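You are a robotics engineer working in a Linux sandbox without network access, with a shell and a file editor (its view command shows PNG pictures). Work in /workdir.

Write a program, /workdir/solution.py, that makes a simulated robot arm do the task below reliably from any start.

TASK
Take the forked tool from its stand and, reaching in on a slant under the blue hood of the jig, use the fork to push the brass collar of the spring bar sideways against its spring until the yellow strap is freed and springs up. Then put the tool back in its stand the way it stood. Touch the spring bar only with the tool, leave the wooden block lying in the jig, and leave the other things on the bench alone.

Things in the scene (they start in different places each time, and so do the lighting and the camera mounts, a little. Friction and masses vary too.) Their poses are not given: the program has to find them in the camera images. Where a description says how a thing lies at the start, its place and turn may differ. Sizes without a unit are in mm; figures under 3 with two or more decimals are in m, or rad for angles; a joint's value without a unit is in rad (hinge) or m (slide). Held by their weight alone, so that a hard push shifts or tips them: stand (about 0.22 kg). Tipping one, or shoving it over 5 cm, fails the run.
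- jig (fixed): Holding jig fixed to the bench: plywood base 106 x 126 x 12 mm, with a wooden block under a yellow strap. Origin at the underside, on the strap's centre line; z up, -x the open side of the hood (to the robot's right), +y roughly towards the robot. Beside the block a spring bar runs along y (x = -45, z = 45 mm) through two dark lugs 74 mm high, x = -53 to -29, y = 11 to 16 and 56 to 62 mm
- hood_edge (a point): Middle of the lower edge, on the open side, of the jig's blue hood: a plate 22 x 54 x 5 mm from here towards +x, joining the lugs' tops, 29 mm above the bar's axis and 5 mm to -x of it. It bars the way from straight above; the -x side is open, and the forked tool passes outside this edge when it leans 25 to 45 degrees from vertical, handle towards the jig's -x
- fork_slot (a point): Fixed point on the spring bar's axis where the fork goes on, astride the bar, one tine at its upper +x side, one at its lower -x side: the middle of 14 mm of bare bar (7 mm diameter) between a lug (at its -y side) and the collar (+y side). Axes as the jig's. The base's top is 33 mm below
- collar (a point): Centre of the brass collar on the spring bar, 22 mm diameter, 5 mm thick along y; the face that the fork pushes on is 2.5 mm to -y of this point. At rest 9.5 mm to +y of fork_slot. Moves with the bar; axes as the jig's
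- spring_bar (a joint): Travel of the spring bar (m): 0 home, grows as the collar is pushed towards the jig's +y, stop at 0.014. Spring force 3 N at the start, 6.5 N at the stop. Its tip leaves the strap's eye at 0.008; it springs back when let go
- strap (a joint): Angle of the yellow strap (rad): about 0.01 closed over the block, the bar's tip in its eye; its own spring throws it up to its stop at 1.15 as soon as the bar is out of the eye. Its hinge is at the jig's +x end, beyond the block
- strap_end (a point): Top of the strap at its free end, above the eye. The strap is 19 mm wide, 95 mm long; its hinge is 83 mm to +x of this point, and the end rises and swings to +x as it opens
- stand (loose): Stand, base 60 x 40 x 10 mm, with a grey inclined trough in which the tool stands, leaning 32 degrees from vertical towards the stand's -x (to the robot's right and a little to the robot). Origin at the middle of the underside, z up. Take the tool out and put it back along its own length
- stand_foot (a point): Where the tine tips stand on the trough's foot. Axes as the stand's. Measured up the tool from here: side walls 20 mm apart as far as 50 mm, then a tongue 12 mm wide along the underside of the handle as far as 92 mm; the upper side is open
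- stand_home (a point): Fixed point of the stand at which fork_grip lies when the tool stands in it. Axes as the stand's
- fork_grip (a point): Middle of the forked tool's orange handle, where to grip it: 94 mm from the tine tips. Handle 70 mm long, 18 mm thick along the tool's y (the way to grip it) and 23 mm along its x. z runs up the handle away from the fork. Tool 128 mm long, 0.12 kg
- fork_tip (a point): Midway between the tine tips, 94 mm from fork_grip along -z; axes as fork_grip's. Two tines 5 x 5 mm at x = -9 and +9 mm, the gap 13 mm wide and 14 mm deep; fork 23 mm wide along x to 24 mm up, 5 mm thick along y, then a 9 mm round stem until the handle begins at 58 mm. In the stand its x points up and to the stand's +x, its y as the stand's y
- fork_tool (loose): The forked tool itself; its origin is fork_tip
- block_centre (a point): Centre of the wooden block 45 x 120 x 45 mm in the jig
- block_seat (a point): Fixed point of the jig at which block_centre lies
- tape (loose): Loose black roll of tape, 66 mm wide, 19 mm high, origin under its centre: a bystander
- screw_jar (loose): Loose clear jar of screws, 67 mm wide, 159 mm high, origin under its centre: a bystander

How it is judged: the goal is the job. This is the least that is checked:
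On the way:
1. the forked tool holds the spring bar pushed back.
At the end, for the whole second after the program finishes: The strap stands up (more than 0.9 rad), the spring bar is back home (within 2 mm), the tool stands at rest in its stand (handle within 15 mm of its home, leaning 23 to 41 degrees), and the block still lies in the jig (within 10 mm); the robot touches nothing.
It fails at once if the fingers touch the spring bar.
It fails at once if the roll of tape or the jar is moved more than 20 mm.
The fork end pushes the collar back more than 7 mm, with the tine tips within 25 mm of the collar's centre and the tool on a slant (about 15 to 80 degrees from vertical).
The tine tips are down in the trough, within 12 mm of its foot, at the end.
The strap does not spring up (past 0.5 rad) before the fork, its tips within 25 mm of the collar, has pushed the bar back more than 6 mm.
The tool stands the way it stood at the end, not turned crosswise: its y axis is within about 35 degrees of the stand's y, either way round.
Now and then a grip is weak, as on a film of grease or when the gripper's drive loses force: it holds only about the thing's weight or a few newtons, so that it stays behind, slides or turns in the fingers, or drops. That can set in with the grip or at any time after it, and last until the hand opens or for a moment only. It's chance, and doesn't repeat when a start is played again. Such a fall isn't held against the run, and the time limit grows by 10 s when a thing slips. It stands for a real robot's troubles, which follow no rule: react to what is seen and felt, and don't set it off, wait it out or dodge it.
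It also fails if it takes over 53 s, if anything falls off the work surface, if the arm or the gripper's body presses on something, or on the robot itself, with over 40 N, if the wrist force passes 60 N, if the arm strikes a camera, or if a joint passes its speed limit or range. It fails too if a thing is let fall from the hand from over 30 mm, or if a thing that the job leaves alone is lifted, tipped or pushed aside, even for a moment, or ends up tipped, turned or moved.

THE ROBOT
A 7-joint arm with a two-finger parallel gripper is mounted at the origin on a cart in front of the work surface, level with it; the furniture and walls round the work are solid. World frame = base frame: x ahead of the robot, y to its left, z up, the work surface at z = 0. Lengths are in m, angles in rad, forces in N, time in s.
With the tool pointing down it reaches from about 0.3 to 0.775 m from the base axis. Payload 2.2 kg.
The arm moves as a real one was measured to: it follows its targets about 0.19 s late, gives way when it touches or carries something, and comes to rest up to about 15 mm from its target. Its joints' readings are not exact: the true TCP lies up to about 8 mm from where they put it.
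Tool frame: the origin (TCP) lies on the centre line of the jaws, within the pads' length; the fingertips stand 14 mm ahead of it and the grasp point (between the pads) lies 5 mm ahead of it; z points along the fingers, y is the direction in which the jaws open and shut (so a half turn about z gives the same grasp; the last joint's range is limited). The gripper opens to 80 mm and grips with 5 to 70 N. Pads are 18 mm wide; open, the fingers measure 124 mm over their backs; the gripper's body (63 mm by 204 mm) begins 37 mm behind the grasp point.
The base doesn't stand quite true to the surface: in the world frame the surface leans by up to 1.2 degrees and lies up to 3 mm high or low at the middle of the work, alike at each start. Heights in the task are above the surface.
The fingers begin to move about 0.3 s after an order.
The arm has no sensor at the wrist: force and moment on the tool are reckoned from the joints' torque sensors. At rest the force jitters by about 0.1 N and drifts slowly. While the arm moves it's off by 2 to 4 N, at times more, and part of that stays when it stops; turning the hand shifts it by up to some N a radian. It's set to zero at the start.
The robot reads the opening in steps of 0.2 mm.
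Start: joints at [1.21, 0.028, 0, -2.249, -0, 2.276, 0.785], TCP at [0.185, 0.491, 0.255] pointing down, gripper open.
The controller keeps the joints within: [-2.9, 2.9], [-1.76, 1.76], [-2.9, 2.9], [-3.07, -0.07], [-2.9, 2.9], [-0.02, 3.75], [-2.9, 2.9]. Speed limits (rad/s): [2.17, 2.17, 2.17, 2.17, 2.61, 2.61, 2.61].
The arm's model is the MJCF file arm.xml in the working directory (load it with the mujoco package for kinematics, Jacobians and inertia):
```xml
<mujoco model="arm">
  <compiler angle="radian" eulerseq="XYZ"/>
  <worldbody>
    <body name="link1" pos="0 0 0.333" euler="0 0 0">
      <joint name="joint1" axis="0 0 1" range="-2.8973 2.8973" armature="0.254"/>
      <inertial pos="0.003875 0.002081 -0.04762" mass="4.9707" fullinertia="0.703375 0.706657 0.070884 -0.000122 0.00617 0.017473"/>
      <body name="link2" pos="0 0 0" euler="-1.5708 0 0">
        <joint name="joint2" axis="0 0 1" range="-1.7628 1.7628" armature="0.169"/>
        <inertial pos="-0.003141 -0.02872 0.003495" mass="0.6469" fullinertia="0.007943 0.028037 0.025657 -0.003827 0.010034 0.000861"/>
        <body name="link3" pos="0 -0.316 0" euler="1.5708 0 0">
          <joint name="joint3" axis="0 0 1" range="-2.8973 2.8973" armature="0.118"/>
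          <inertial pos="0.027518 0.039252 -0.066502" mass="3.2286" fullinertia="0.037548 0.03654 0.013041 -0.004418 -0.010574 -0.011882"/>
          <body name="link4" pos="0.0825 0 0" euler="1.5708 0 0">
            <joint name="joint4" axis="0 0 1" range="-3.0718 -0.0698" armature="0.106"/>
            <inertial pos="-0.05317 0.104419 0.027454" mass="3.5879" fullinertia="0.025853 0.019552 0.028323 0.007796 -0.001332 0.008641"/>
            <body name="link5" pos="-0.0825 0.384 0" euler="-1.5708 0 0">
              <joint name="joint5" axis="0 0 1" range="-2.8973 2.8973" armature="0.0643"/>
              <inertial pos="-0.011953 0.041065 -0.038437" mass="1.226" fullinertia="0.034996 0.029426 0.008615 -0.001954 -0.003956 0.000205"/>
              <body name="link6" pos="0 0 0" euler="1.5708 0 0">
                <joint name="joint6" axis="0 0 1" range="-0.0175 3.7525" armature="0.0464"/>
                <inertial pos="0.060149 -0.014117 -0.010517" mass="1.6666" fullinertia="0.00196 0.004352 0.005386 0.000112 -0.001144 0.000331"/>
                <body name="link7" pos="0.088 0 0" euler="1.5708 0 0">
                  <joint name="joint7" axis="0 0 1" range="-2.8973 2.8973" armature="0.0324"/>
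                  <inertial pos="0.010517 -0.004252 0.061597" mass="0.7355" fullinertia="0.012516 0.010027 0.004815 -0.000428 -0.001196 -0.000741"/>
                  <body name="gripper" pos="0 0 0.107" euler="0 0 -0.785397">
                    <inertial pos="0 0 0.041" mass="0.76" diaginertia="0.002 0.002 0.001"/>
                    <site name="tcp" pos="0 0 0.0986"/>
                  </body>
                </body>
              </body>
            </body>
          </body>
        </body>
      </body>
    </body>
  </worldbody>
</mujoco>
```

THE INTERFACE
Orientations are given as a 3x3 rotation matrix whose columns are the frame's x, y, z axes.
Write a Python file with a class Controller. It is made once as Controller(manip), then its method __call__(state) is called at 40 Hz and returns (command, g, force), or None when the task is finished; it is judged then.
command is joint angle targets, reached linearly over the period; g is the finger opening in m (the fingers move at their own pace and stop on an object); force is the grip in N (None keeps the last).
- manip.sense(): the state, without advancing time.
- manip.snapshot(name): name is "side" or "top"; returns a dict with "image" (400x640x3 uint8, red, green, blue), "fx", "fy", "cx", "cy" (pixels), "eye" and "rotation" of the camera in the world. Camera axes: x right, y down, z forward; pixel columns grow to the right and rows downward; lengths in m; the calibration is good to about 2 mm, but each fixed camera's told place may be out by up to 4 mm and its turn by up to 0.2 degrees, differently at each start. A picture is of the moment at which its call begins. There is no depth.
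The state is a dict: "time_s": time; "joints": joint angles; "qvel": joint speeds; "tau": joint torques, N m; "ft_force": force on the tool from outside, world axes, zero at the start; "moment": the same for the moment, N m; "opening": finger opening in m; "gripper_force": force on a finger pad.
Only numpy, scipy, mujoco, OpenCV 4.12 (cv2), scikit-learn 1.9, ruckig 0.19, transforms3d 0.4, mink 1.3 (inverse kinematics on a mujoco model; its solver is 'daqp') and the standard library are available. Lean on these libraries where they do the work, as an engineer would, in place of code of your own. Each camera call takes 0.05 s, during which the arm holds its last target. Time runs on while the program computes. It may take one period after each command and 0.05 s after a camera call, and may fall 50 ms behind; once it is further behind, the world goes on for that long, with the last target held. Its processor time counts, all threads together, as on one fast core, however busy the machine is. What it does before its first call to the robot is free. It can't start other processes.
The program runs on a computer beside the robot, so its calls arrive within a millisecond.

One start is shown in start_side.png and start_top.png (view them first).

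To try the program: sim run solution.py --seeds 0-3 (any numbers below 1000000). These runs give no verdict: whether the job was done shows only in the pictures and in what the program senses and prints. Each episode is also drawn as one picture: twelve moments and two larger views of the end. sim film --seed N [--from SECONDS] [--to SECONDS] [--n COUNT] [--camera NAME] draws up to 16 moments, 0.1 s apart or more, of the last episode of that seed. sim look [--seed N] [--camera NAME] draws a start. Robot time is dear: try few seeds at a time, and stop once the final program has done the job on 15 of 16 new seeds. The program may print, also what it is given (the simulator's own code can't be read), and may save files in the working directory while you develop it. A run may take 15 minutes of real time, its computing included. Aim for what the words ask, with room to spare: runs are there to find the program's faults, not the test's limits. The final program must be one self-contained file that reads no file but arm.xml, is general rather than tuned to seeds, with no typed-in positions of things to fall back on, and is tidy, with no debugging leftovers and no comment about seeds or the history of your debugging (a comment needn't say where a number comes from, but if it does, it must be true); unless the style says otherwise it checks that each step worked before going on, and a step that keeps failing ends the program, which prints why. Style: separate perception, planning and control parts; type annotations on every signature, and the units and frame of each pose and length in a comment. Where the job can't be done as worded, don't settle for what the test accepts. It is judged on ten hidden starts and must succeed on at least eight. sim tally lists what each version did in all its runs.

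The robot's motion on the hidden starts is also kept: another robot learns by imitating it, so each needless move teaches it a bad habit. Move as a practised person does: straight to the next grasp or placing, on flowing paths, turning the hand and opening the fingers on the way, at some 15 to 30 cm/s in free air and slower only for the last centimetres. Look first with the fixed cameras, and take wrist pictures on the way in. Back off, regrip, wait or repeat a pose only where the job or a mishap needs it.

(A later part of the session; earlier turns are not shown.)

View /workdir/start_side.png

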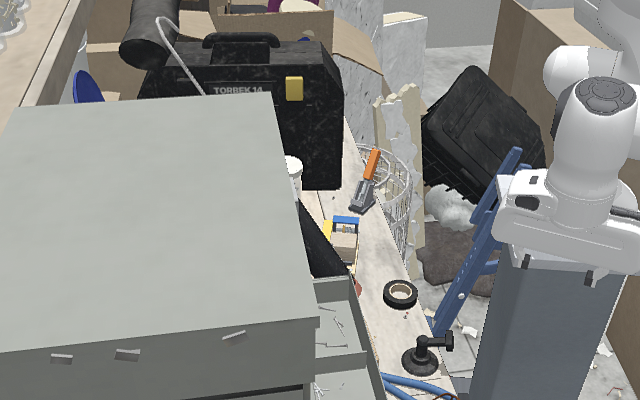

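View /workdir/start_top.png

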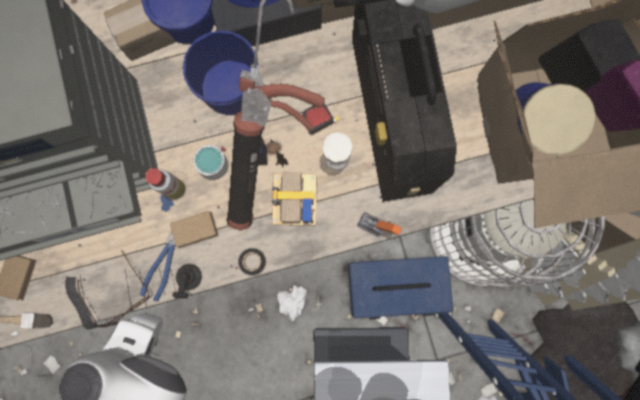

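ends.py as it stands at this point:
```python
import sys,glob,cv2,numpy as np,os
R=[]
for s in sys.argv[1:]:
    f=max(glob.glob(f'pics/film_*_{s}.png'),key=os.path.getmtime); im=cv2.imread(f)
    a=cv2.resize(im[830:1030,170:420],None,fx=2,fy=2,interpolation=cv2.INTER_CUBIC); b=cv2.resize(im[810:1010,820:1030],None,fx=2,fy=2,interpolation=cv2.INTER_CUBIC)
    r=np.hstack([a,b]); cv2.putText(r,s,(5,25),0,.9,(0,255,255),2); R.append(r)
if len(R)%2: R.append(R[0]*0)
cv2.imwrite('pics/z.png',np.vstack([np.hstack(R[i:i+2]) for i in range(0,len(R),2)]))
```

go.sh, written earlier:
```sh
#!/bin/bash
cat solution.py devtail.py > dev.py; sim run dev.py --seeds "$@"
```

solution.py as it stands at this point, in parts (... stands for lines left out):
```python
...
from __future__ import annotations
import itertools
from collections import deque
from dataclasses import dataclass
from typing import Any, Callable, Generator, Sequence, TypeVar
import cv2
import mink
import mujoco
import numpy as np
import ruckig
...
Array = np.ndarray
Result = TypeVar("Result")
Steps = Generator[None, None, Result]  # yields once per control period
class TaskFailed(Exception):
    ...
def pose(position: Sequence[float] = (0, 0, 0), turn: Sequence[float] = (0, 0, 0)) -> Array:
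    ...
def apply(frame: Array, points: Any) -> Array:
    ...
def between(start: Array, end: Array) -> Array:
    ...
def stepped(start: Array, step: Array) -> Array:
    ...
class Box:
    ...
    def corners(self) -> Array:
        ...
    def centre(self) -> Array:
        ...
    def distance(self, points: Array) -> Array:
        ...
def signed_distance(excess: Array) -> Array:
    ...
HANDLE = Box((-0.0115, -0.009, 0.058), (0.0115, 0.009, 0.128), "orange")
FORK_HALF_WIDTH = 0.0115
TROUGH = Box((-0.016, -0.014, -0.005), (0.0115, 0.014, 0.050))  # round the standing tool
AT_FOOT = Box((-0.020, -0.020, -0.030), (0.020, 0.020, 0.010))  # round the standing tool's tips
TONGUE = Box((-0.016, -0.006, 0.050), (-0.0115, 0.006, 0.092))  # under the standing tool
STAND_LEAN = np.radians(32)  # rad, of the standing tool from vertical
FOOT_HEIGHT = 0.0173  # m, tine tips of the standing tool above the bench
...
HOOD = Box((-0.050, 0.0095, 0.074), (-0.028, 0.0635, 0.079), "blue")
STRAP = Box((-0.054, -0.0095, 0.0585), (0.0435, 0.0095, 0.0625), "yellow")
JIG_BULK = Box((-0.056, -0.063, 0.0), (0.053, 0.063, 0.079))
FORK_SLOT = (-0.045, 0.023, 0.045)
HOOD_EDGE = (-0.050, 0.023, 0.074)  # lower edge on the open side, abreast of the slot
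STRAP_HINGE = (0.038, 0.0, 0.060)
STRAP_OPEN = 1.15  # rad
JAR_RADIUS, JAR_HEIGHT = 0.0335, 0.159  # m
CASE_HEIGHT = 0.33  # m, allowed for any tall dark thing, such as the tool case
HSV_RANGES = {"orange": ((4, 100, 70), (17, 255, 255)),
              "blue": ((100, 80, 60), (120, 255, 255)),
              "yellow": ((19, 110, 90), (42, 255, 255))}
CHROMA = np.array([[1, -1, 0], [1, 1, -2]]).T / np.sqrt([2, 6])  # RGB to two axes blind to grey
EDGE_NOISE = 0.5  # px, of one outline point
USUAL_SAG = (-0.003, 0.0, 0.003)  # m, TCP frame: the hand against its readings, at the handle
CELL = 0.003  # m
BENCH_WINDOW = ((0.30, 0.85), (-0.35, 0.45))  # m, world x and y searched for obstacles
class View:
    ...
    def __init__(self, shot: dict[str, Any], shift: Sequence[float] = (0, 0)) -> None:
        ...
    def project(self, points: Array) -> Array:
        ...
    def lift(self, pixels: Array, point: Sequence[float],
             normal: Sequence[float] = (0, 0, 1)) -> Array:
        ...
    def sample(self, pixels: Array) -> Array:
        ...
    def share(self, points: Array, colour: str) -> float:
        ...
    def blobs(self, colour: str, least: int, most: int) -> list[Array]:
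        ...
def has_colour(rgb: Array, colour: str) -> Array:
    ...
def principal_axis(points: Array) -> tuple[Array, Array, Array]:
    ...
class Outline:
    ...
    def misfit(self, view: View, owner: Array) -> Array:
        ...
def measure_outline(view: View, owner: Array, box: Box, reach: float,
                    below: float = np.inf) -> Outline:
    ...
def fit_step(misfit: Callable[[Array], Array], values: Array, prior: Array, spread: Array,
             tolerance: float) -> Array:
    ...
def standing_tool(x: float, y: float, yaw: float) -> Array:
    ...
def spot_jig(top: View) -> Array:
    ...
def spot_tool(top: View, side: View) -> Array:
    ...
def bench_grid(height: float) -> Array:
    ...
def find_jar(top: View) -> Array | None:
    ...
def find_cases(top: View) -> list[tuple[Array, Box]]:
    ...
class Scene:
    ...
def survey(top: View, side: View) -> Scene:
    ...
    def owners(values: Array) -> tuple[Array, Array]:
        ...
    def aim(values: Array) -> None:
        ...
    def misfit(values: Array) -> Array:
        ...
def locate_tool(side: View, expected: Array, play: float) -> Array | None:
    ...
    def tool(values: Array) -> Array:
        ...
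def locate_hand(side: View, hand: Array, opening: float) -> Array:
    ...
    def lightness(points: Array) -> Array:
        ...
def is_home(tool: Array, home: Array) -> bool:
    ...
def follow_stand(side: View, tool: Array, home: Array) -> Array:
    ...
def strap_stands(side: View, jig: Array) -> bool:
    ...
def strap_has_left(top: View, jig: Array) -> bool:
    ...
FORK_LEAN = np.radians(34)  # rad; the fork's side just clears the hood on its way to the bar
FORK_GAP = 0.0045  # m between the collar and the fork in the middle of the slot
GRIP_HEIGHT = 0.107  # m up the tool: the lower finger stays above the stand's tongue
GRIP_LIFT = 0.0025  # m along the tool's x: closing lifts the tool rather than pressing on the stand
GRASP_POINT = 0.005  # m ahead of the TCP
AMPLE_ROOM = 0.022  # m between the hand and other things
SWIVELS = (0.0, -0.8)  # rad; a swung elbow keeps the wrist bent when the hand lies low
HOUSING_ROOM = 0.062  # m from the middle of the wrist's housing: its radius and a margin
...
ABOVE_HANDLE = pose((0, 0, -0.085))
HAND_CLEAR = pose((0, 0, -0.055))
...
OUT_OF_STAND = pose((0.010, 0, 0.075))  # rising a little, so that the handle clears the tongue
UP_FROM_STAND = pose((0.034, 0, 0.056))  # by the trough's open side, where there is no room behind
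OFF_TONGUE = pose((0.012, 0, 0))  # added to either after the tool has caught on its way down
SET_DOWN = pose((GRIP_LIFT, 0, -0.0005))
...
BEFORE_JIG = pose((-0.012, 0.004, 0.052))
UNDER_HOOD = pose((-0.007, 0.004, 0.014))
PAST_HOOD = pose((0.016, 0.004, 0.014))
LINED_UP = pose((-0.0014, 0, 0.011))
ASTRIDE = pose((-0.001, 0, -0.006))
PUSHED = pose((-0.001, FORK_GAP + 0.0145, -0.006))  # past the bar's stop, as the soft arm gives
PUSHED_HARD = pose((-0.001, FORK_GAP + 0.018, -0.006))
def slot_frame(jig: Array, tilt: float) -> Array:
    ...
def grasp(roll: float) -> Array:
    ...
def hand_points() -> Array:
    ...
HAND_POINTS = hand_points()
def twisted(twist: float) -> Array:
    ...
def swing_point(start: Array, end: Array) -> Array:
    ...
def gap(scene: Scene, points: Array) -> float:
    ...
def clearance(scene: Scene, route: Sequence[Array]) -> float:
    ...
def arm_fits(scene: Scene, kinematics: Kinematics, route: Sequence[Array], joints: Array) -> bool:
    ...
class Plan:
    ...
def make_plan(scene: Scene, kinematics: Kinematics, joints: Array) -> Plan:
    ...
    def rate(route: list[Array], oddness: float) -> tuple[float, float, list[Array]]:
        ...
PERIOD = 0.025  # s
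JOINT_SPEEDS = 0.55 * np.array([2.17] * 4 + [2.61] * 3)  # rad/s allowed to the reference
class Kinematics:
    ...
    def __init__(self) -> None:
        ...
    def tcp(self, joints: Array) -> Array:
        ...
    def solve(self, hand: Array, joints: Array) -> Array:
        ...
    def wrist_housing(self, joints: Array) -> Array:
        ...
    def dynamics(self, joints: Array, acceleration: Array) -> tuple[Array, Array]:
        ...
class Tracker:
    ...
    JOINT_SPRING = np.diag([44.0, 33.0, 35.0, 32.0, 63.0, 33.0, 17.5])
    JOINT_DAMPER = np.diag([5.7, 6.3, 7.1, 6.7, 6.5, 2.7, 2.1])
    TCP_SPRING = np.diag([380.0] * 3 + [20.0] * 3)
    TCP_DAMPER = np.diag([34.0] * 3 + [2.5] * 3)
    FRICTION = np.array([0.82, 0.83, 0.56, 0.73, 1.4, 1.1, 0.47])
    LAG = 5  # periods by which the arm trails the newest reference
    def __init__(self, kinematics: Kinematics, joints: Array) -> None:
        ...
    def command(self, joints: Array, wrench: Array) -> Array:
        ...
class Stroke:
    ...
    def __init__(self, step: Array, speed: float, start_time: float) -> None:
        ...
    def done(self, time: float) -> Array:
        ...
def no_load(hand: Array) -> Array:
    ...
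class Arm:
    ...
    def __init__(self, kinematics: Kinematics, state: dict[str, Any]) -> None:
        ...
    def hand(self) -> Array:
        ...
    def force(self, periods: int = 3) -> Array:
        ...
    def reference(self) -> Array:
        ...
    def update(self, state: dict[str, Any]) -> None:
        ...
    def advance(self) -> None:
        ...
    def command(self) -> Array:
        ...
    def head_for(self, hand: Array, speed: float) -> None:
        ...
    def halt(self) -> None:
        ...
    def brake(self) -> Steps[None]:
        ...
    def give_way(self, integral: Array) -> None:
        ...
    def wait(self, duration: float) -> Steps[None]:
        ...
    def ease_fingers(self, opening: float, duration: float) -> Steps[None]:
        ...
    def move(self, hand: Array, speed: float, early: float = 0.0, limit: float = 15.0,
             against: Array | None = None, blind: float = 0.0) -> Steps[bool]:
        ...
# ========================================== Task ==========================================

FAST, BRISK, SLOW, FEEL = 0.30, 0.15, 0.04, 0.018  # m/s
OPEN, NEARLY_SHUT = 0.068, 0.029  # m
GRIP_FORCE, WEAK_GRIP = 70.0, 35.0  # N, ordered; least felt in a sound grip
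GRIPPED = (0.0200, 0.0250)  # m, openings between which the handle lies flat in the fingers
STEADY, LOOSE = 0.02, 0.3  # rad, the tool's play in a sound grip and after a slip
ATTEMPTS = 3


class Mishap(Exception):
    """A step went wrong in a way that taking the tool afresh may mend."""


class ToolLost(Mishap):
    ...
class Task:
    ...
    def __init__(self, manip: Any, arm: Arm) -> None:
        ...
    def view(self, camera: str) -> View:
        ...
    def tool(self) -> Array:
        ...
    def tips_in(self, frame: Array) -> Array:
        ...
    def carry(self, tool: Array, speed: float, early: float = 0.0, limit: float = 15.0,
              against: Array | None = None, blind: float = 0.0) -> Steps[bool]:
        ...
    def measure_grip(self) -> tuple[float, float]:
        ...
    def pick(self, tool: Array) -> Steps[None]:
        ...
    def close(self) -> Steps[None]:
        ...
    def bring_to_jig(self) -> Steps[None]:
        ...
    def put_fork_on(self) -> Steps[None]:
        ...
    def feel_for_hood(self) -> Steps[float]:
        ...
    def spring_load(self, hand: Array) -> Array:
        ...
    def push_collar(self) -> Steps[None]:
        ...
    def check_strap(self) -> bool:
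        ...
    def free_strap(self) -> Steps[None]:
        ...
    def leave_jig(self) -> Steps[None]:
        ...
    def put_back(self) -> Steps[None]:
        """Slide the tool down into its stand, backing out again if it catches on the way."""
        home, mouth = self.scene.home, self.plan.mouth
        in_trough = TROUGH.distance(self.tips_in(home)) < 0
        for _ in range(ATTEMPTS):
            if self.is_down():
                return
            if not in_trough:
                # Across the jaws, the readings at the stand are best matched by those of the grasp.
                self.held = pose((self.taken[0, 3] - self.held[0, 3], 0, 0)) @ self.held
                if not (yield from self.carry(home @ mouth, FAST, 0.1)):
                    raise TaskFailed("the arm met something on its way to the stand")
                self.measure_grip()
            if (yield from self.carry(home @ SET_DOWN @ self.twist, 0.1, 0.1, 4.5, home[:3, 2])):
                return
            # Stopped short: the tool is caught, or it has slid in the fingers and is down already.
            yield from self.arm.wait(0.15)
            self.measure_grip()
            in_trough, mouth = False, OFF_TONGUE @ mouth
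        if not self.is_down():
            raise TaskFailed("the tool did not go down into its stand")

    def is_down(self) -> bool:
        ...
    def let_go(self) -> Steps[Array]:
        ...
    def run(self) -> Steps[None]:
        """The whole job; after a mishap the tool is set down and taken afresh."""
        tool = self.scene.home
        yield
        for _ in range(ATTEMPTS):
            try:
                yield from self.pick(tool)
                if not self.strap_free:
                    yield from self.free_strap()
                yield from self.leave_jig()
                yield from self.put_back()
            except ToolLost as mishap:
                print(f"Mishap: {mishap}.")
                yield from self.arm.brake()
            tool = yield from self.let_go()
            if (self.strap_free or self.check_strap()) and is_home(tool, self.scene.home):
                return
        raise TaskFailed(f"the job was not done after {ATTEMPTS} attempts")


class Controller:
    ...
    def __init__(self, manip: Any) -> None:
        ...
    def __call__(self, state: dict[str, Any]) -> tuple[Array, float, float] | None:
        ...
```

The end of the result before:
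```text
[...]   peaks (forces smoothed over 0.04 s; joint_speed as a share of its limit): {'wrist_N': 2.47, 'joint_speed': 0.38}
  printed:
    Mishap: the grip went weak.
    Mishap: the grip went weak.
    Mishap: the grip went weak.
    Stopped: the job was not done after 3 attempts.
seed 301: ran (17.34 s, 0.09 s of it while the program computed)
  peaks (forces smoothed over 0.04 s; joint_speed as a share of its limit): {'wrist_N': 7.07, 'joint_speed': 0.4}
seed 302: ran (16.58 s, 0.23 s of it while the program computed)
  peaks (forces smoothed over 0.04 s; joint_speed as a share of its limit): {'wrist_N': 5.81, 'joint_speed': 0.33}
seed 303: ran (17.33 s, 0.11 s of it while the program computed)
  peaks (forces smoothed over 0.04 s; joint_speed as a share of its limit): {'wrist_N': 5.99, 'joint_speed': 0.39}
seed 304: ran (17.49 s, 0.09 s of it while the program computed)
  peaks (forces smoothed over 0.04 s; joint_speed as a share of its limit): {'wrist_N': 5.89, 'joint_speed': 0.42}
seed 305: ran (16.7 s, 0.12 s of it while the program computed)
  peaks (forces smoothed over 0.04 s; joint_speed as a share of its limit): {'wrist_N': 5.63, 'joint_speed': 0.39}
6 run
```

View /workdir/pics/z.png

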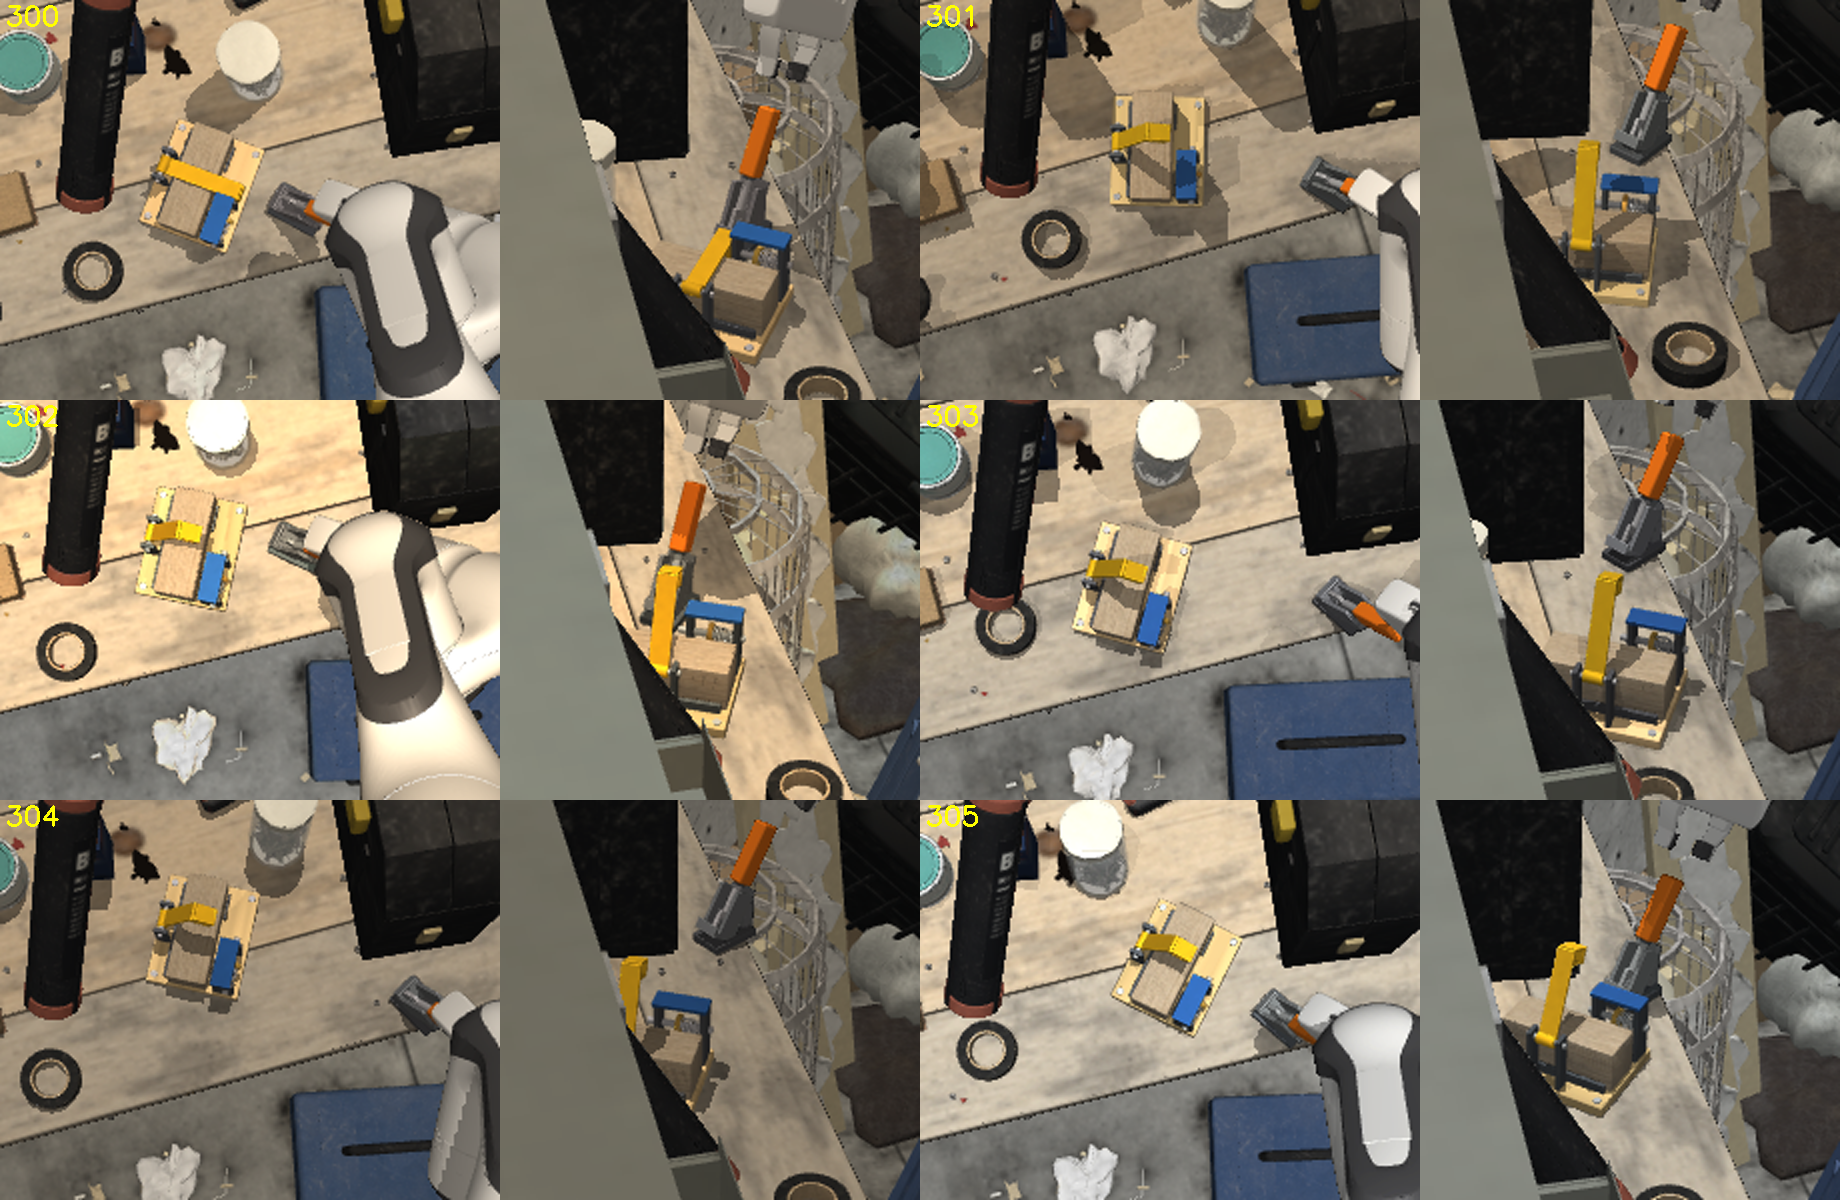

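```bash
cd /workdir && ./go.sh 300 | grep -v drawn; python - <<'E'
import sys,pickle,glob,os
import solution; sys.modules["program"]=solution
import numpy as np
fs=sorted(glob.glob('data/r_*.pkl'),key=os.path.getmtime)
for f in fs:
    L=pickle.load(open(f,'rb'))['log']; F=np.array([l['gripper_force'] for l in L]); G=np.array([l['g'] for l in L]); O=np.array([l['opening'] for l in L])
    ii=np.nonzero((F[1:]<35)&(F[:-1]>=35)&(G[1:]==0))[0]
    for i in ii: print(f,round(L[i]['time_s'],2),F[i-12:i+24:2].round(0),(O[i-12:i+24:4]*1e3).round(1))
L=pickle.load(open(fs[-1],'rb'))['log']; F=np.array([l['gripper_force'] for l in L]); i=np.argmax(F>10); print(F[i-2:i+30].round(0))
E
```

```text
seed 300: ran (16.67 s, 0.09 s of it while the program computed)
  peaks (forces smoothed over 0.04 s; joint_speed as a share of its limit): {'wrist_N': 6.26, 'joint_speed': 0.38}
  printed:
    0.00 500_208 home [468.6  91.4  17.8]
    0.00 roll 0 twist 0 tilt 0
    2.74 hand [-6.2  0.   0.4]
    5.64 look 3 [-0.  -0.5 -0.9 -0.2  0.   0. ]
    7.37 contact [-1.9 -4.5 -5.2]
    7.52 hood x err 0.6
    7.52 look 4 [ 0.  -0.2  0.3 -0.2  0.   0. ]
    10.64 look 6 [ 0.  -0.2 -0.2 -0.   0.   0. ]
    12.42 look 7 [ 0.   0.1  0.   0.  -0.  -0. ]
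    15.22 end held [-0.   5.4 -1.1 -0.4 -0.   0. ]
    strap True True
1 run
data/r_477_149.pkl 34.31 [69. 69. 69. 69. 69. 69. 70. 16. 12. 12. 70. 70. 70. 70. 70. 70. 70. 70.] [22.6 22.6 22.6 22.5 23.  22.6 22.6 22.6 22.6]
data/r_486_209.pkl 19.23 [ 0.  0. 67. 67. 67. 67. 39. 11.  9.  9.  9.  9.  9.  9.  9.  0.  0.  0.] [32.3 23.1 23.  22.6 23.  23.  23.  22.6  5.3]
data/r_480_207.pkl 4.4 [ 0.  0. 68. 68. 68. 68. 39. 17. 16. 16. 16. 16. 16. 16. 16. 16. 16. 16.] [32.3 23.  22.8 22.6 23.  23.  23.  23.  23. ]
data/r_524_75.pkl 5.39 [69. 69. 69. 69. 69. 69. 69.  5.  5.  5.  5.  5.  5.  5.  5.  5.  5.  5.] [22.6 22.6 22.6 22.6 23.3 23.3 23.3 23.3 23.3]
data/r_538_164.pkl 15.55 [ 0.  0.  0. 16. 44. 67. 67.  5.  5.  5.  5.  5.  5.  5.  5. 68. 68. 68.] [26.7 24.8 23.4 23.1 23.9 23.9 23.9 23.9 22.8]
[ 0.  1. 12. 31. 48. 69. 69. 69. 69. 69. 69. 69. 69. 69. 69. 69. 69. 69.
 69. 69. 69. 69. 69. 69. 69. 69. 69. 69. 69. 69. 69. 69.]
```

```bash
cd /workdir && python - <<'E'
s=open('solution.py').read()
def rep(a,b):
    global s
    assert s.count(a)==1,(s.count(a),a)
    s=s.replace(a,b)
rep("ATTEMPTS = 3\n","ATTEMPTS, DESCENTS = 6, 3  # most grasps of the tool; most tries to slide it into its stand\n")
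rep('''        for _ in range(ATTEMPTS):
            if self.is_down():''','''        for _ in range(DESCENTS):
            if self.is_down():''')
open('solution.py','w').write(s)
E
sim run solution.py --seeds 400-405 | grep -v drawn; python ends.py 400 401 402 403 404 405
```

View /workdir/pics/z.png

```text
seed 400: ran (17.73 s, 0.21 s of it while the program computed)
  peaks (forces smoothed over 0.04 s; joint_speed as a share of its limit): {'wrist_N': 6.04, 'joint_speed': 0.7}
seed 401: ran (17.4 s, 0.1 s of it while the program computed)
  peaks (forces smoothed over 0.04 s; joint_speed as a share of its limit): {'wrist_N': 5.84, 'joint_speed': 0.38}
seed 402: ran (17.75 s, 0.15 s of it while the program computed)
  peaks (forces smoothed over 0.04 s; joint_speed as a share of its limit): {'wrist_N': 6.07, 'joint_speed': 0.59}
seed 403: ran (17.76 s, 0.11 s of it while the program computed)
  peaks (forces smoothed over 0.04 s; joint_speed as a share of its limit): {'wrist_N': 6.96, 'joint_speed': 0.4}
seed 404: ran (17.3 s, 0.1 s of it while the program computed)
  peaks (forces smoothed over 0.04 s; joint_speed as a share of its limit): {'wrist_N': 5.65, 'joint_speed': 0.39}
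seed 405: ran (21.37 s, 0.07 s of it while the program computed)
  peaks (forces smoothed over 0.04 s; joint_speed as a share of its limit): {'wrist_N': 6.19, 'joint_speed': 0.57}
  printed:
    Mishap: the grip went weak.
6 run
```

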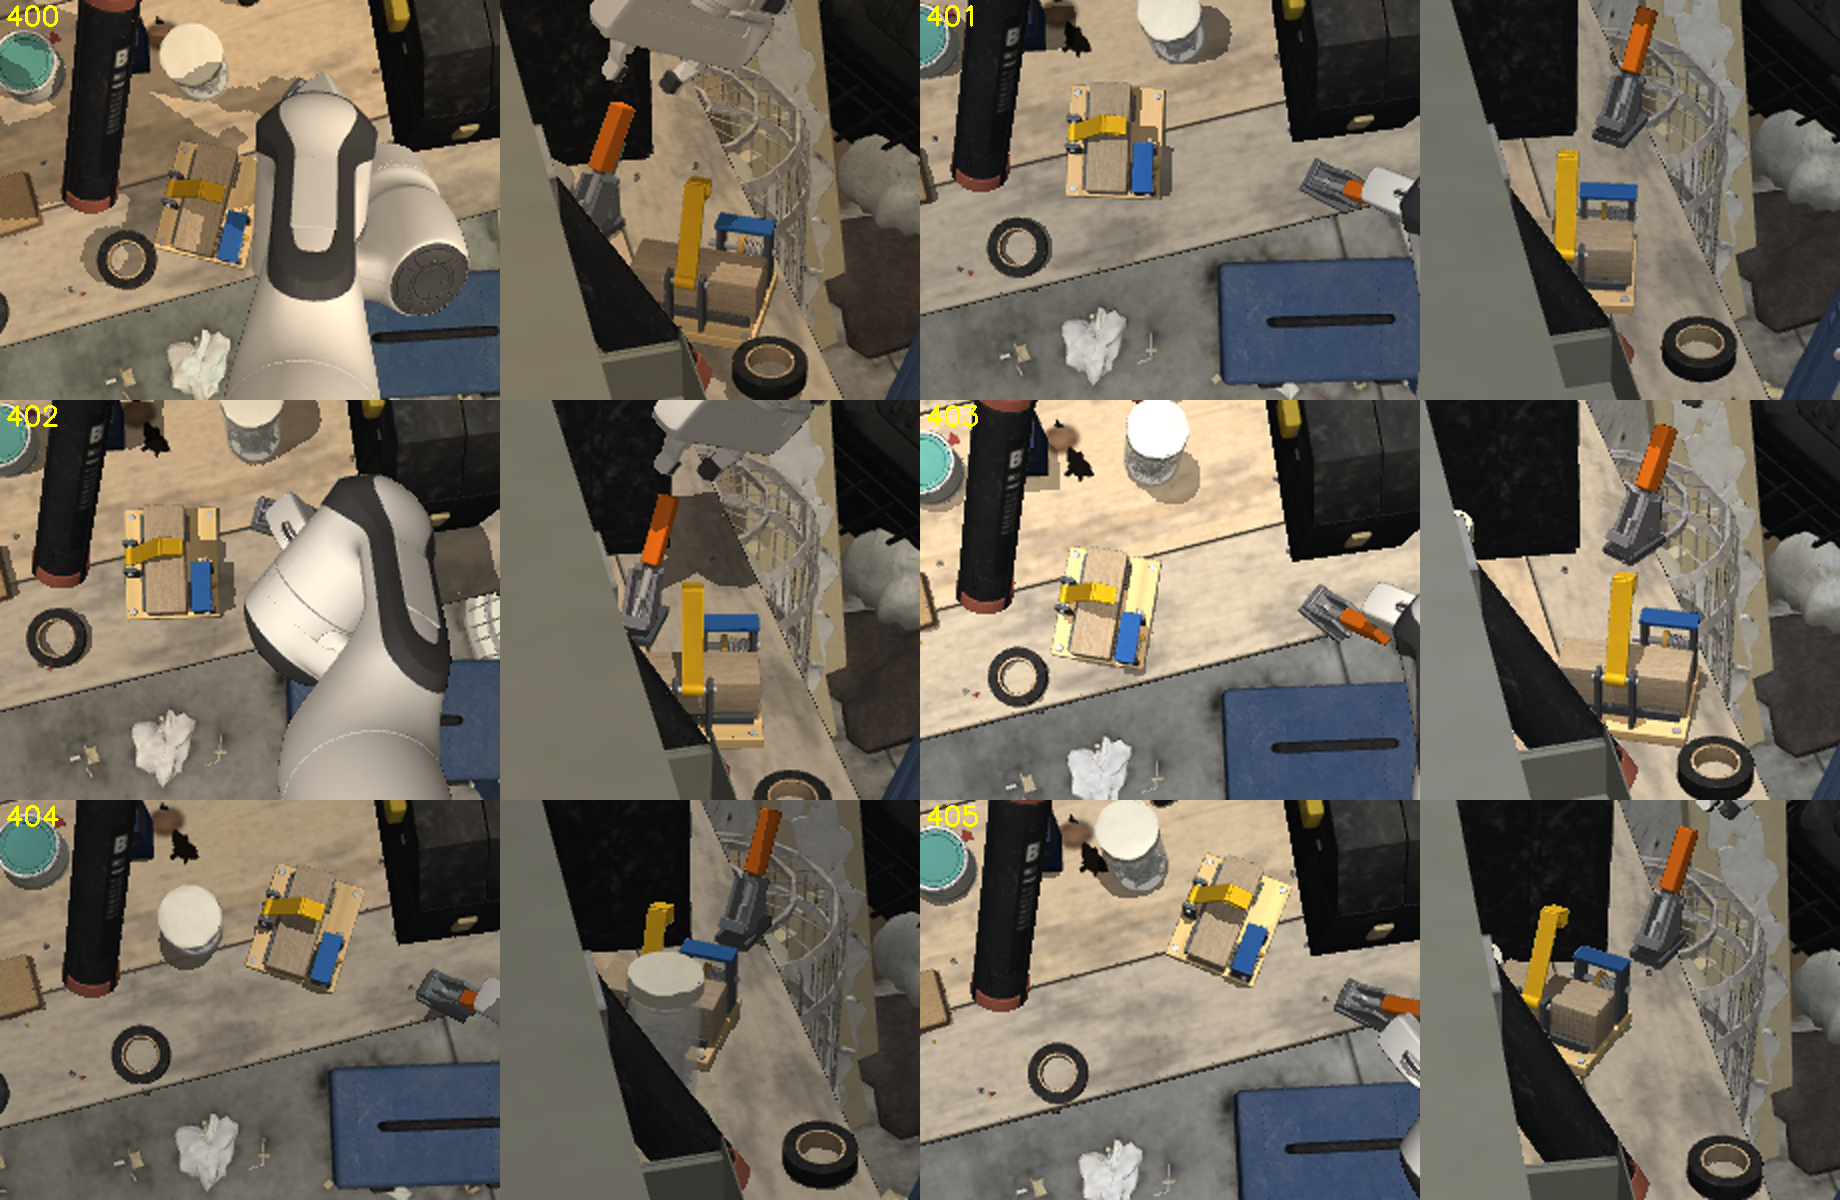

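```bash
cd /workdir && sim run solution.py --seeds 406-410 | grep -v drawn; python ends.py 406 407 408 409 410
```

View /workdir/pics/z.png

```text
seed 406: ran (17.02 s, 0.17 s of it while the program computed)
  peaks (forces smoothed over 0.04 s; joint_speed as a share of its limit): {'wrist_N': 5.86, 'joint_speed': 0.38}
seed 407: ran (21.31 s, 0.11 s of it while the program computed)
  peaks (forces smoothed over 0.04 s; joint_speed as a share of its limit): {'wrist_N': 6.08, 'joint_speed': 0.38}
  printed:
    Mishap: the grip went weak.
seed 408: ran (17.04 s, 0.17 s of it while the program computed)
  peaks (forces smoothed over 0.04 s; joint_speed as a share of its limit): {'wrist_N': 6.32, 'joint_speed': 0.56}
seed 409: ran (16.89 s, 0.14 s of it while the program computed)
  peaks (forces smoothed over 0.04 s; joint_speed as a share of its limit): {'wrist_N': 6.94, 'joint_speed': 0.37}
seed 410: ran (16.53 s, 0.11 s of it while the program computed)
  peaks (forces smoothed over 0.04 s; joint_speed as a share of its limit): {'wrist_N': 5.8, 'joint_speed': 0.35}
5 run
```

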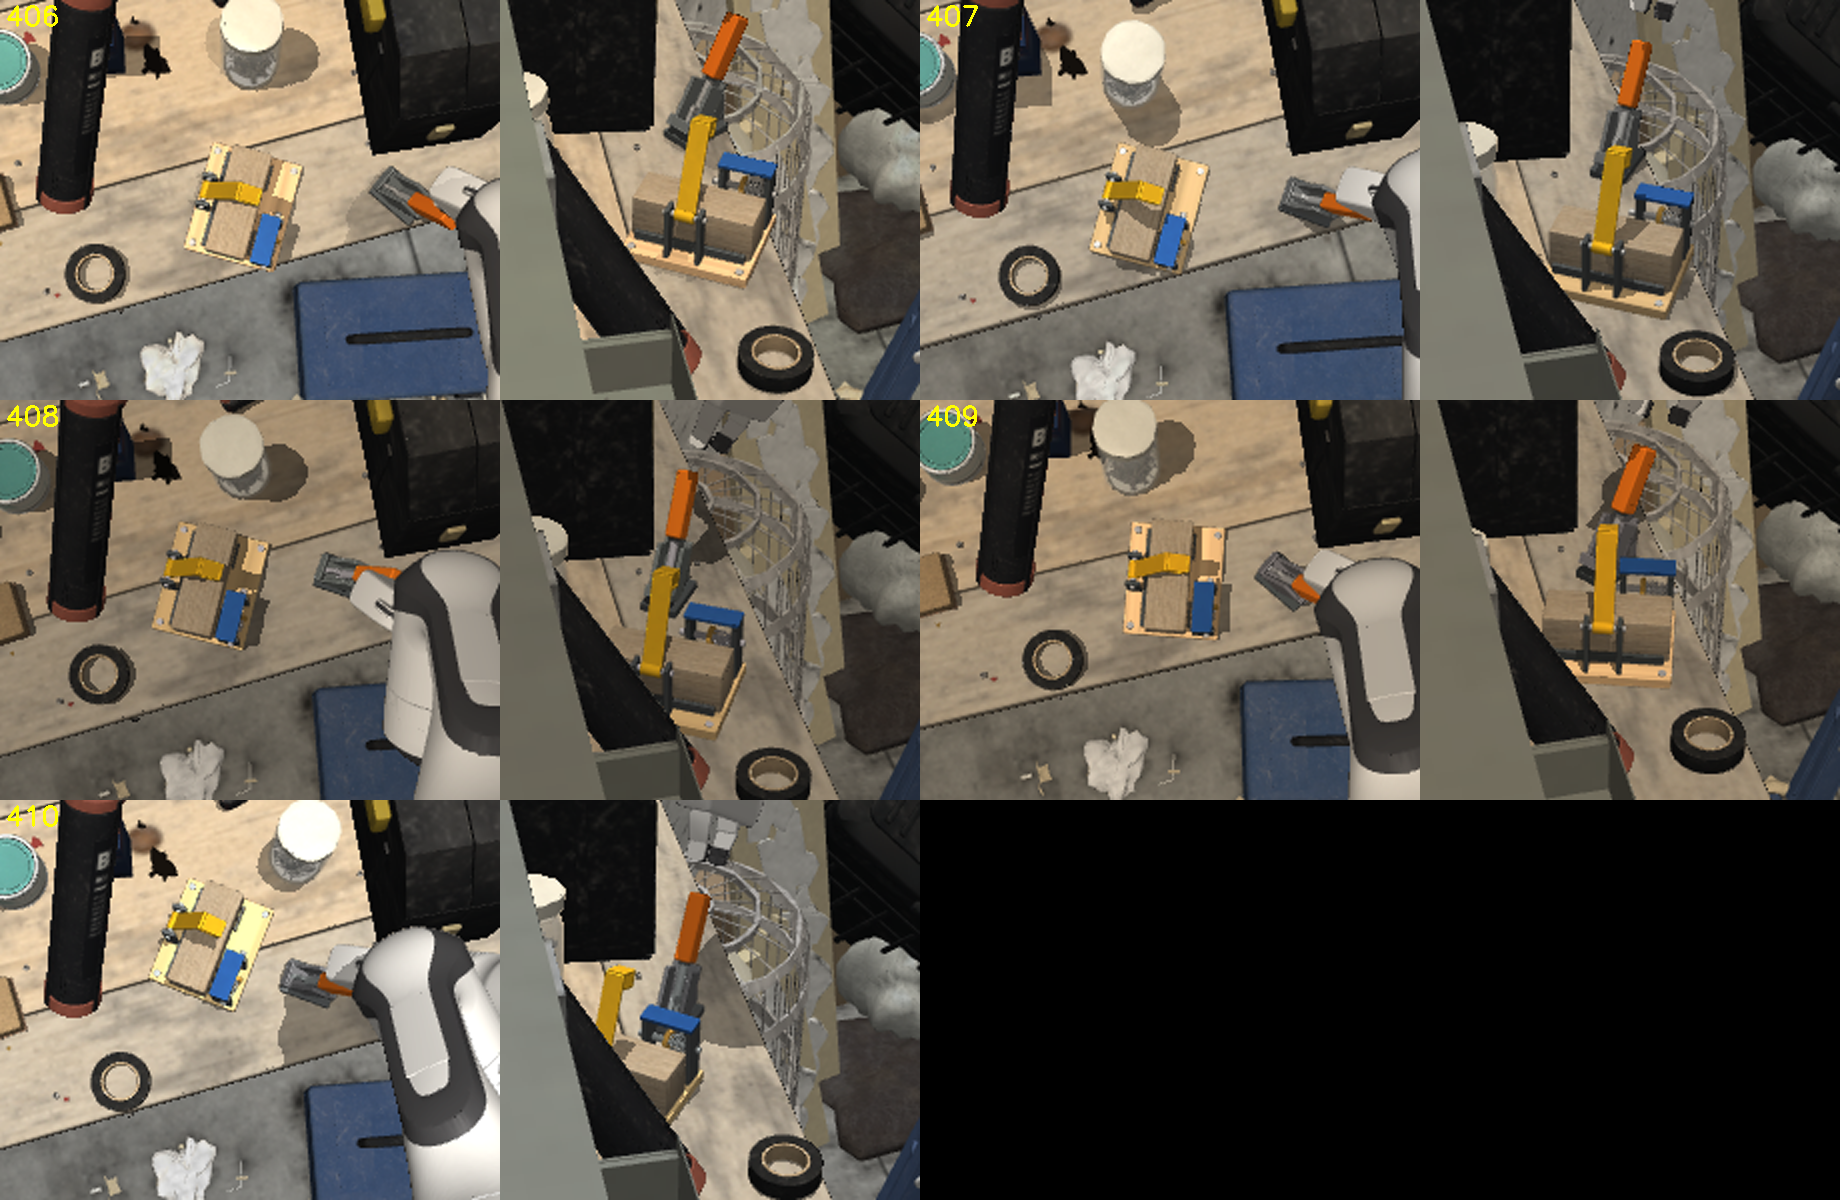

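```bash
cd /workdir && sim run solution.py --seeds 411-415 | grep -v drawn; python ends.py 411 412 413 414 415; sim tally | tail -11; grep -niE "seed|debug|todo|pickle|open\(" solution.py; python - <<'E'
import ast,re
s=open('/workdir/solution.py').read(); t=ast.parse(s)
for n in ast.walk(t):
    if isinstance(n,ast.FunctionDef):
        if n.returns is None or any(a.annotation is None and a.arg!='self' for a in n.args.args): print('ann',n.name)
        if len(re.findall(r'\b'+n.name+r'\b',s))<2: print('unused',n.name)
E
```

View /workdir/pics/z.png

```text
seed 411: ran (16.88 s, 0.11 s of it while the program computed)
  peaks (forces smoothed over 0.04 s; joint_speed as a share of its limit): {'wrist_N': 5.57, 'joint_speed': 0.38}
seed 412: ran (16.52 s, 0.12 s of it while the program computed)
  peaks (forces smoothed over 0.04 s; joint_speed as a share of its limit): {'wrist_N': 6.09, 'joint_speed': 0.38}
seed 413: ran (17.84 s, 0.12 s of it while the program computed)
  peaks (forces smoothed over 0.04 s; joint_speed as a share of its limit): {'wrist_N': 5.74, 'joint_speed': 0.38}
seed 414: ran (1.51 s, 0.11 s of it while the program computed)
  peaks (forces smoothed over 0.04 s; joint_speed as a share of its limit): {'wrist_N': 0.05, 'joint_speed': 0.0}
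  printed:
    Stopped: no grasp keeps the arm clear of the things on the bench.
seed 415: ran (16.42 s, 0.15 s of it while the program computed)
  peaks (forces smoothed over 0.04 s; joint_speed as a share of its limit): {'wrist_N': 5.83, 'joint_speed': 0.34}
5 run
version 19, dev.py: 1 runs, on seeds 102; peak wrist force 8 N, highest fall 0 mm, largest shift of a thing to be left alone 1 mm
version 20, solution.py: 16 runs, on seeds 200-215; peak wrist force 12 N, highest fall 2 mm, largest shift of a thing to be left alone 2 mm
version 21, dev.py: 1 runs, on seeds 215; peak wrist force 6 N, highest fall 0 mm, largest shift of a thing to be left alone 1 mm
version 22, dev.py: 1 runs, on seeds 215; peak wrist force 6 N, highest fall 0 mm, largest shift of a thing to be left alone 1 mm
version 23, dev.py: 1 runs, on seeds 215; peak wrist force 6 N, highest fall 0 mm, largest shift of a thing to be left alone 1 mm
version 24, dev.py: 2 runs, on seeds 26,28; peak wrist force 8 N, highest fall 0 mm, largest shift of a thing to be left alone 2 mm
version 25, dev.py: 3 runs, on seeds 27-28,35; peak wrist force 7 N, highest fall 0 mm, largest shift of a thing to be left alone 2 mm
version 26, dev.py: 3 runs, on seeds 12,27,35; peak wrist force 14 N, highest fall 0 mm, largest shift of a thing to be left alone 2 mm
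version 27, dev.py: 3 runs, on seeds 27,35,300; peak wrist force 6 N, highest fall 0 mm, largest shift of a thing to be left alone 1 mm
version 28, solution.py: 6 runs, on seeds 300-305; peak wrist force 7 N, highest fall 1 mm, largest shift of a thing to be left alone 2 mm
version 29, solution.py as it stands: 16 runs, on seeds 400-415; peak wrist force 7 N, highest fall 1 mm, largest shift of a thing to be left alone 2 mm
unused __call__
Traceback (most recent call last):
  File "/workdir/ends.py", line 4, in <module>
    f=max(glob.glob(f'pics/film_*_{s}.png'),key=os.path.getmtime); im=cv2.imread(f)
ValueError: max() iterable argument is empty
```

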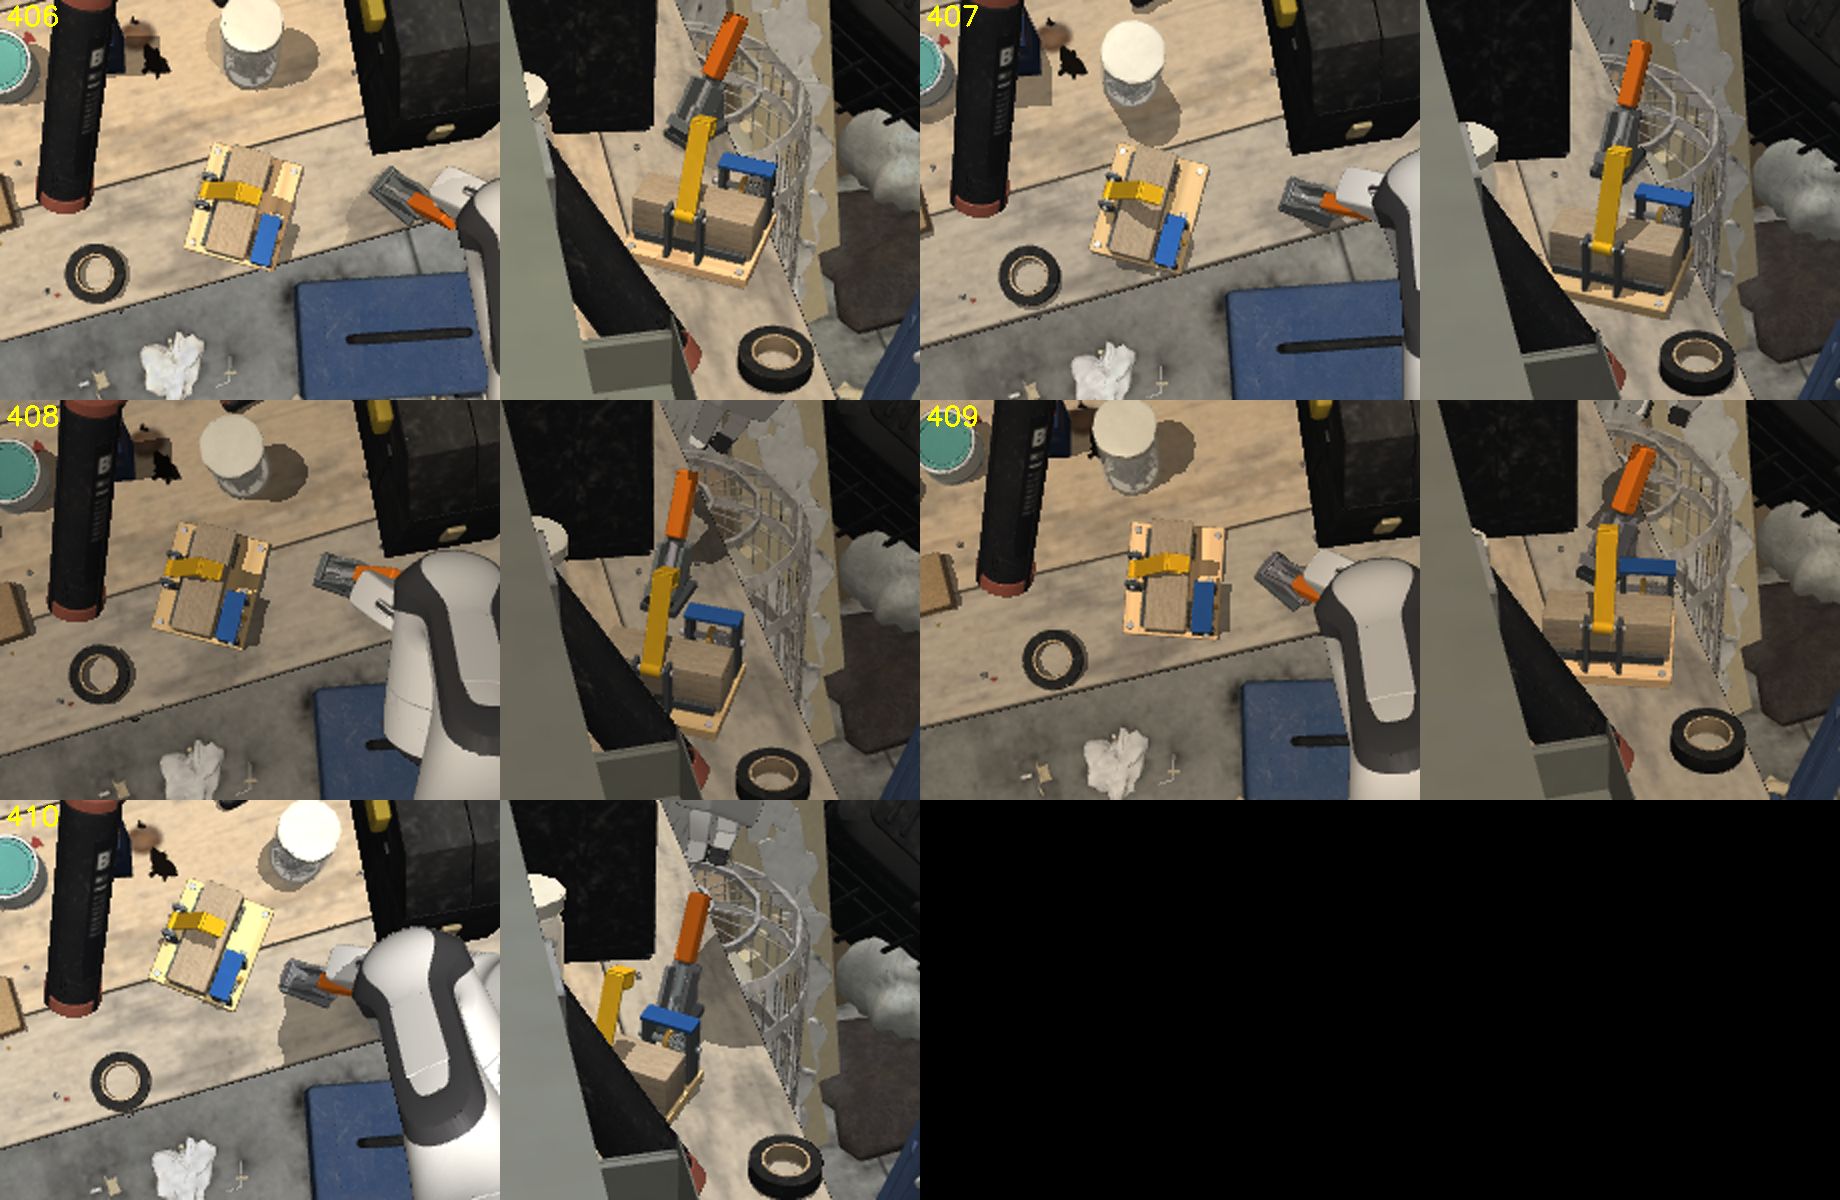

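```bash
cd /workdir && python ends.py 411 412 413 415; sim look --seed 414 --camera top
```

View /workdir/pics/z.png

View /workdir/pics/look_4.png

```text
picture: /workdir/pics/look_4.png
```

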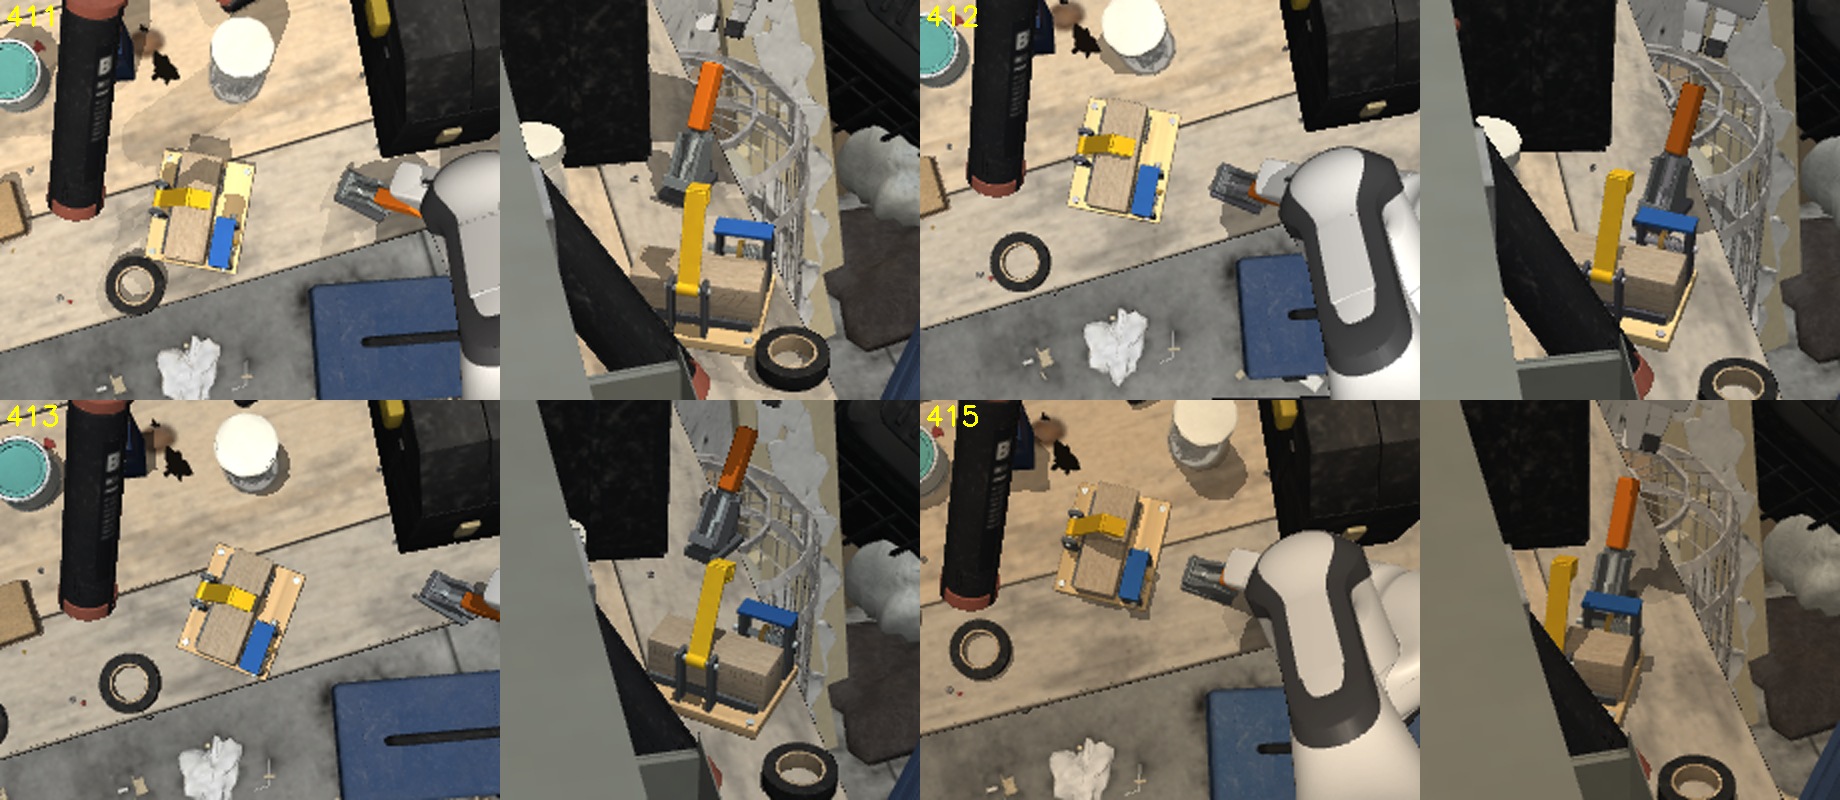

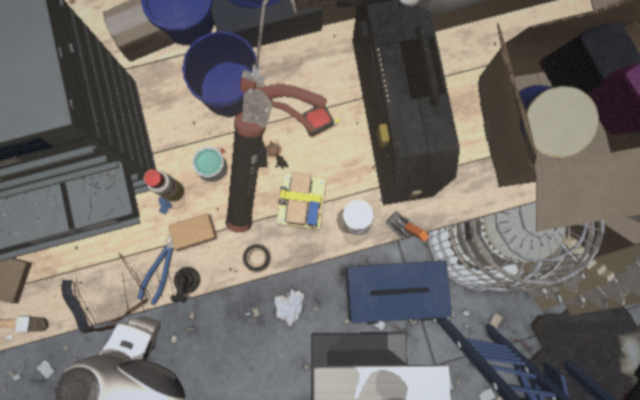

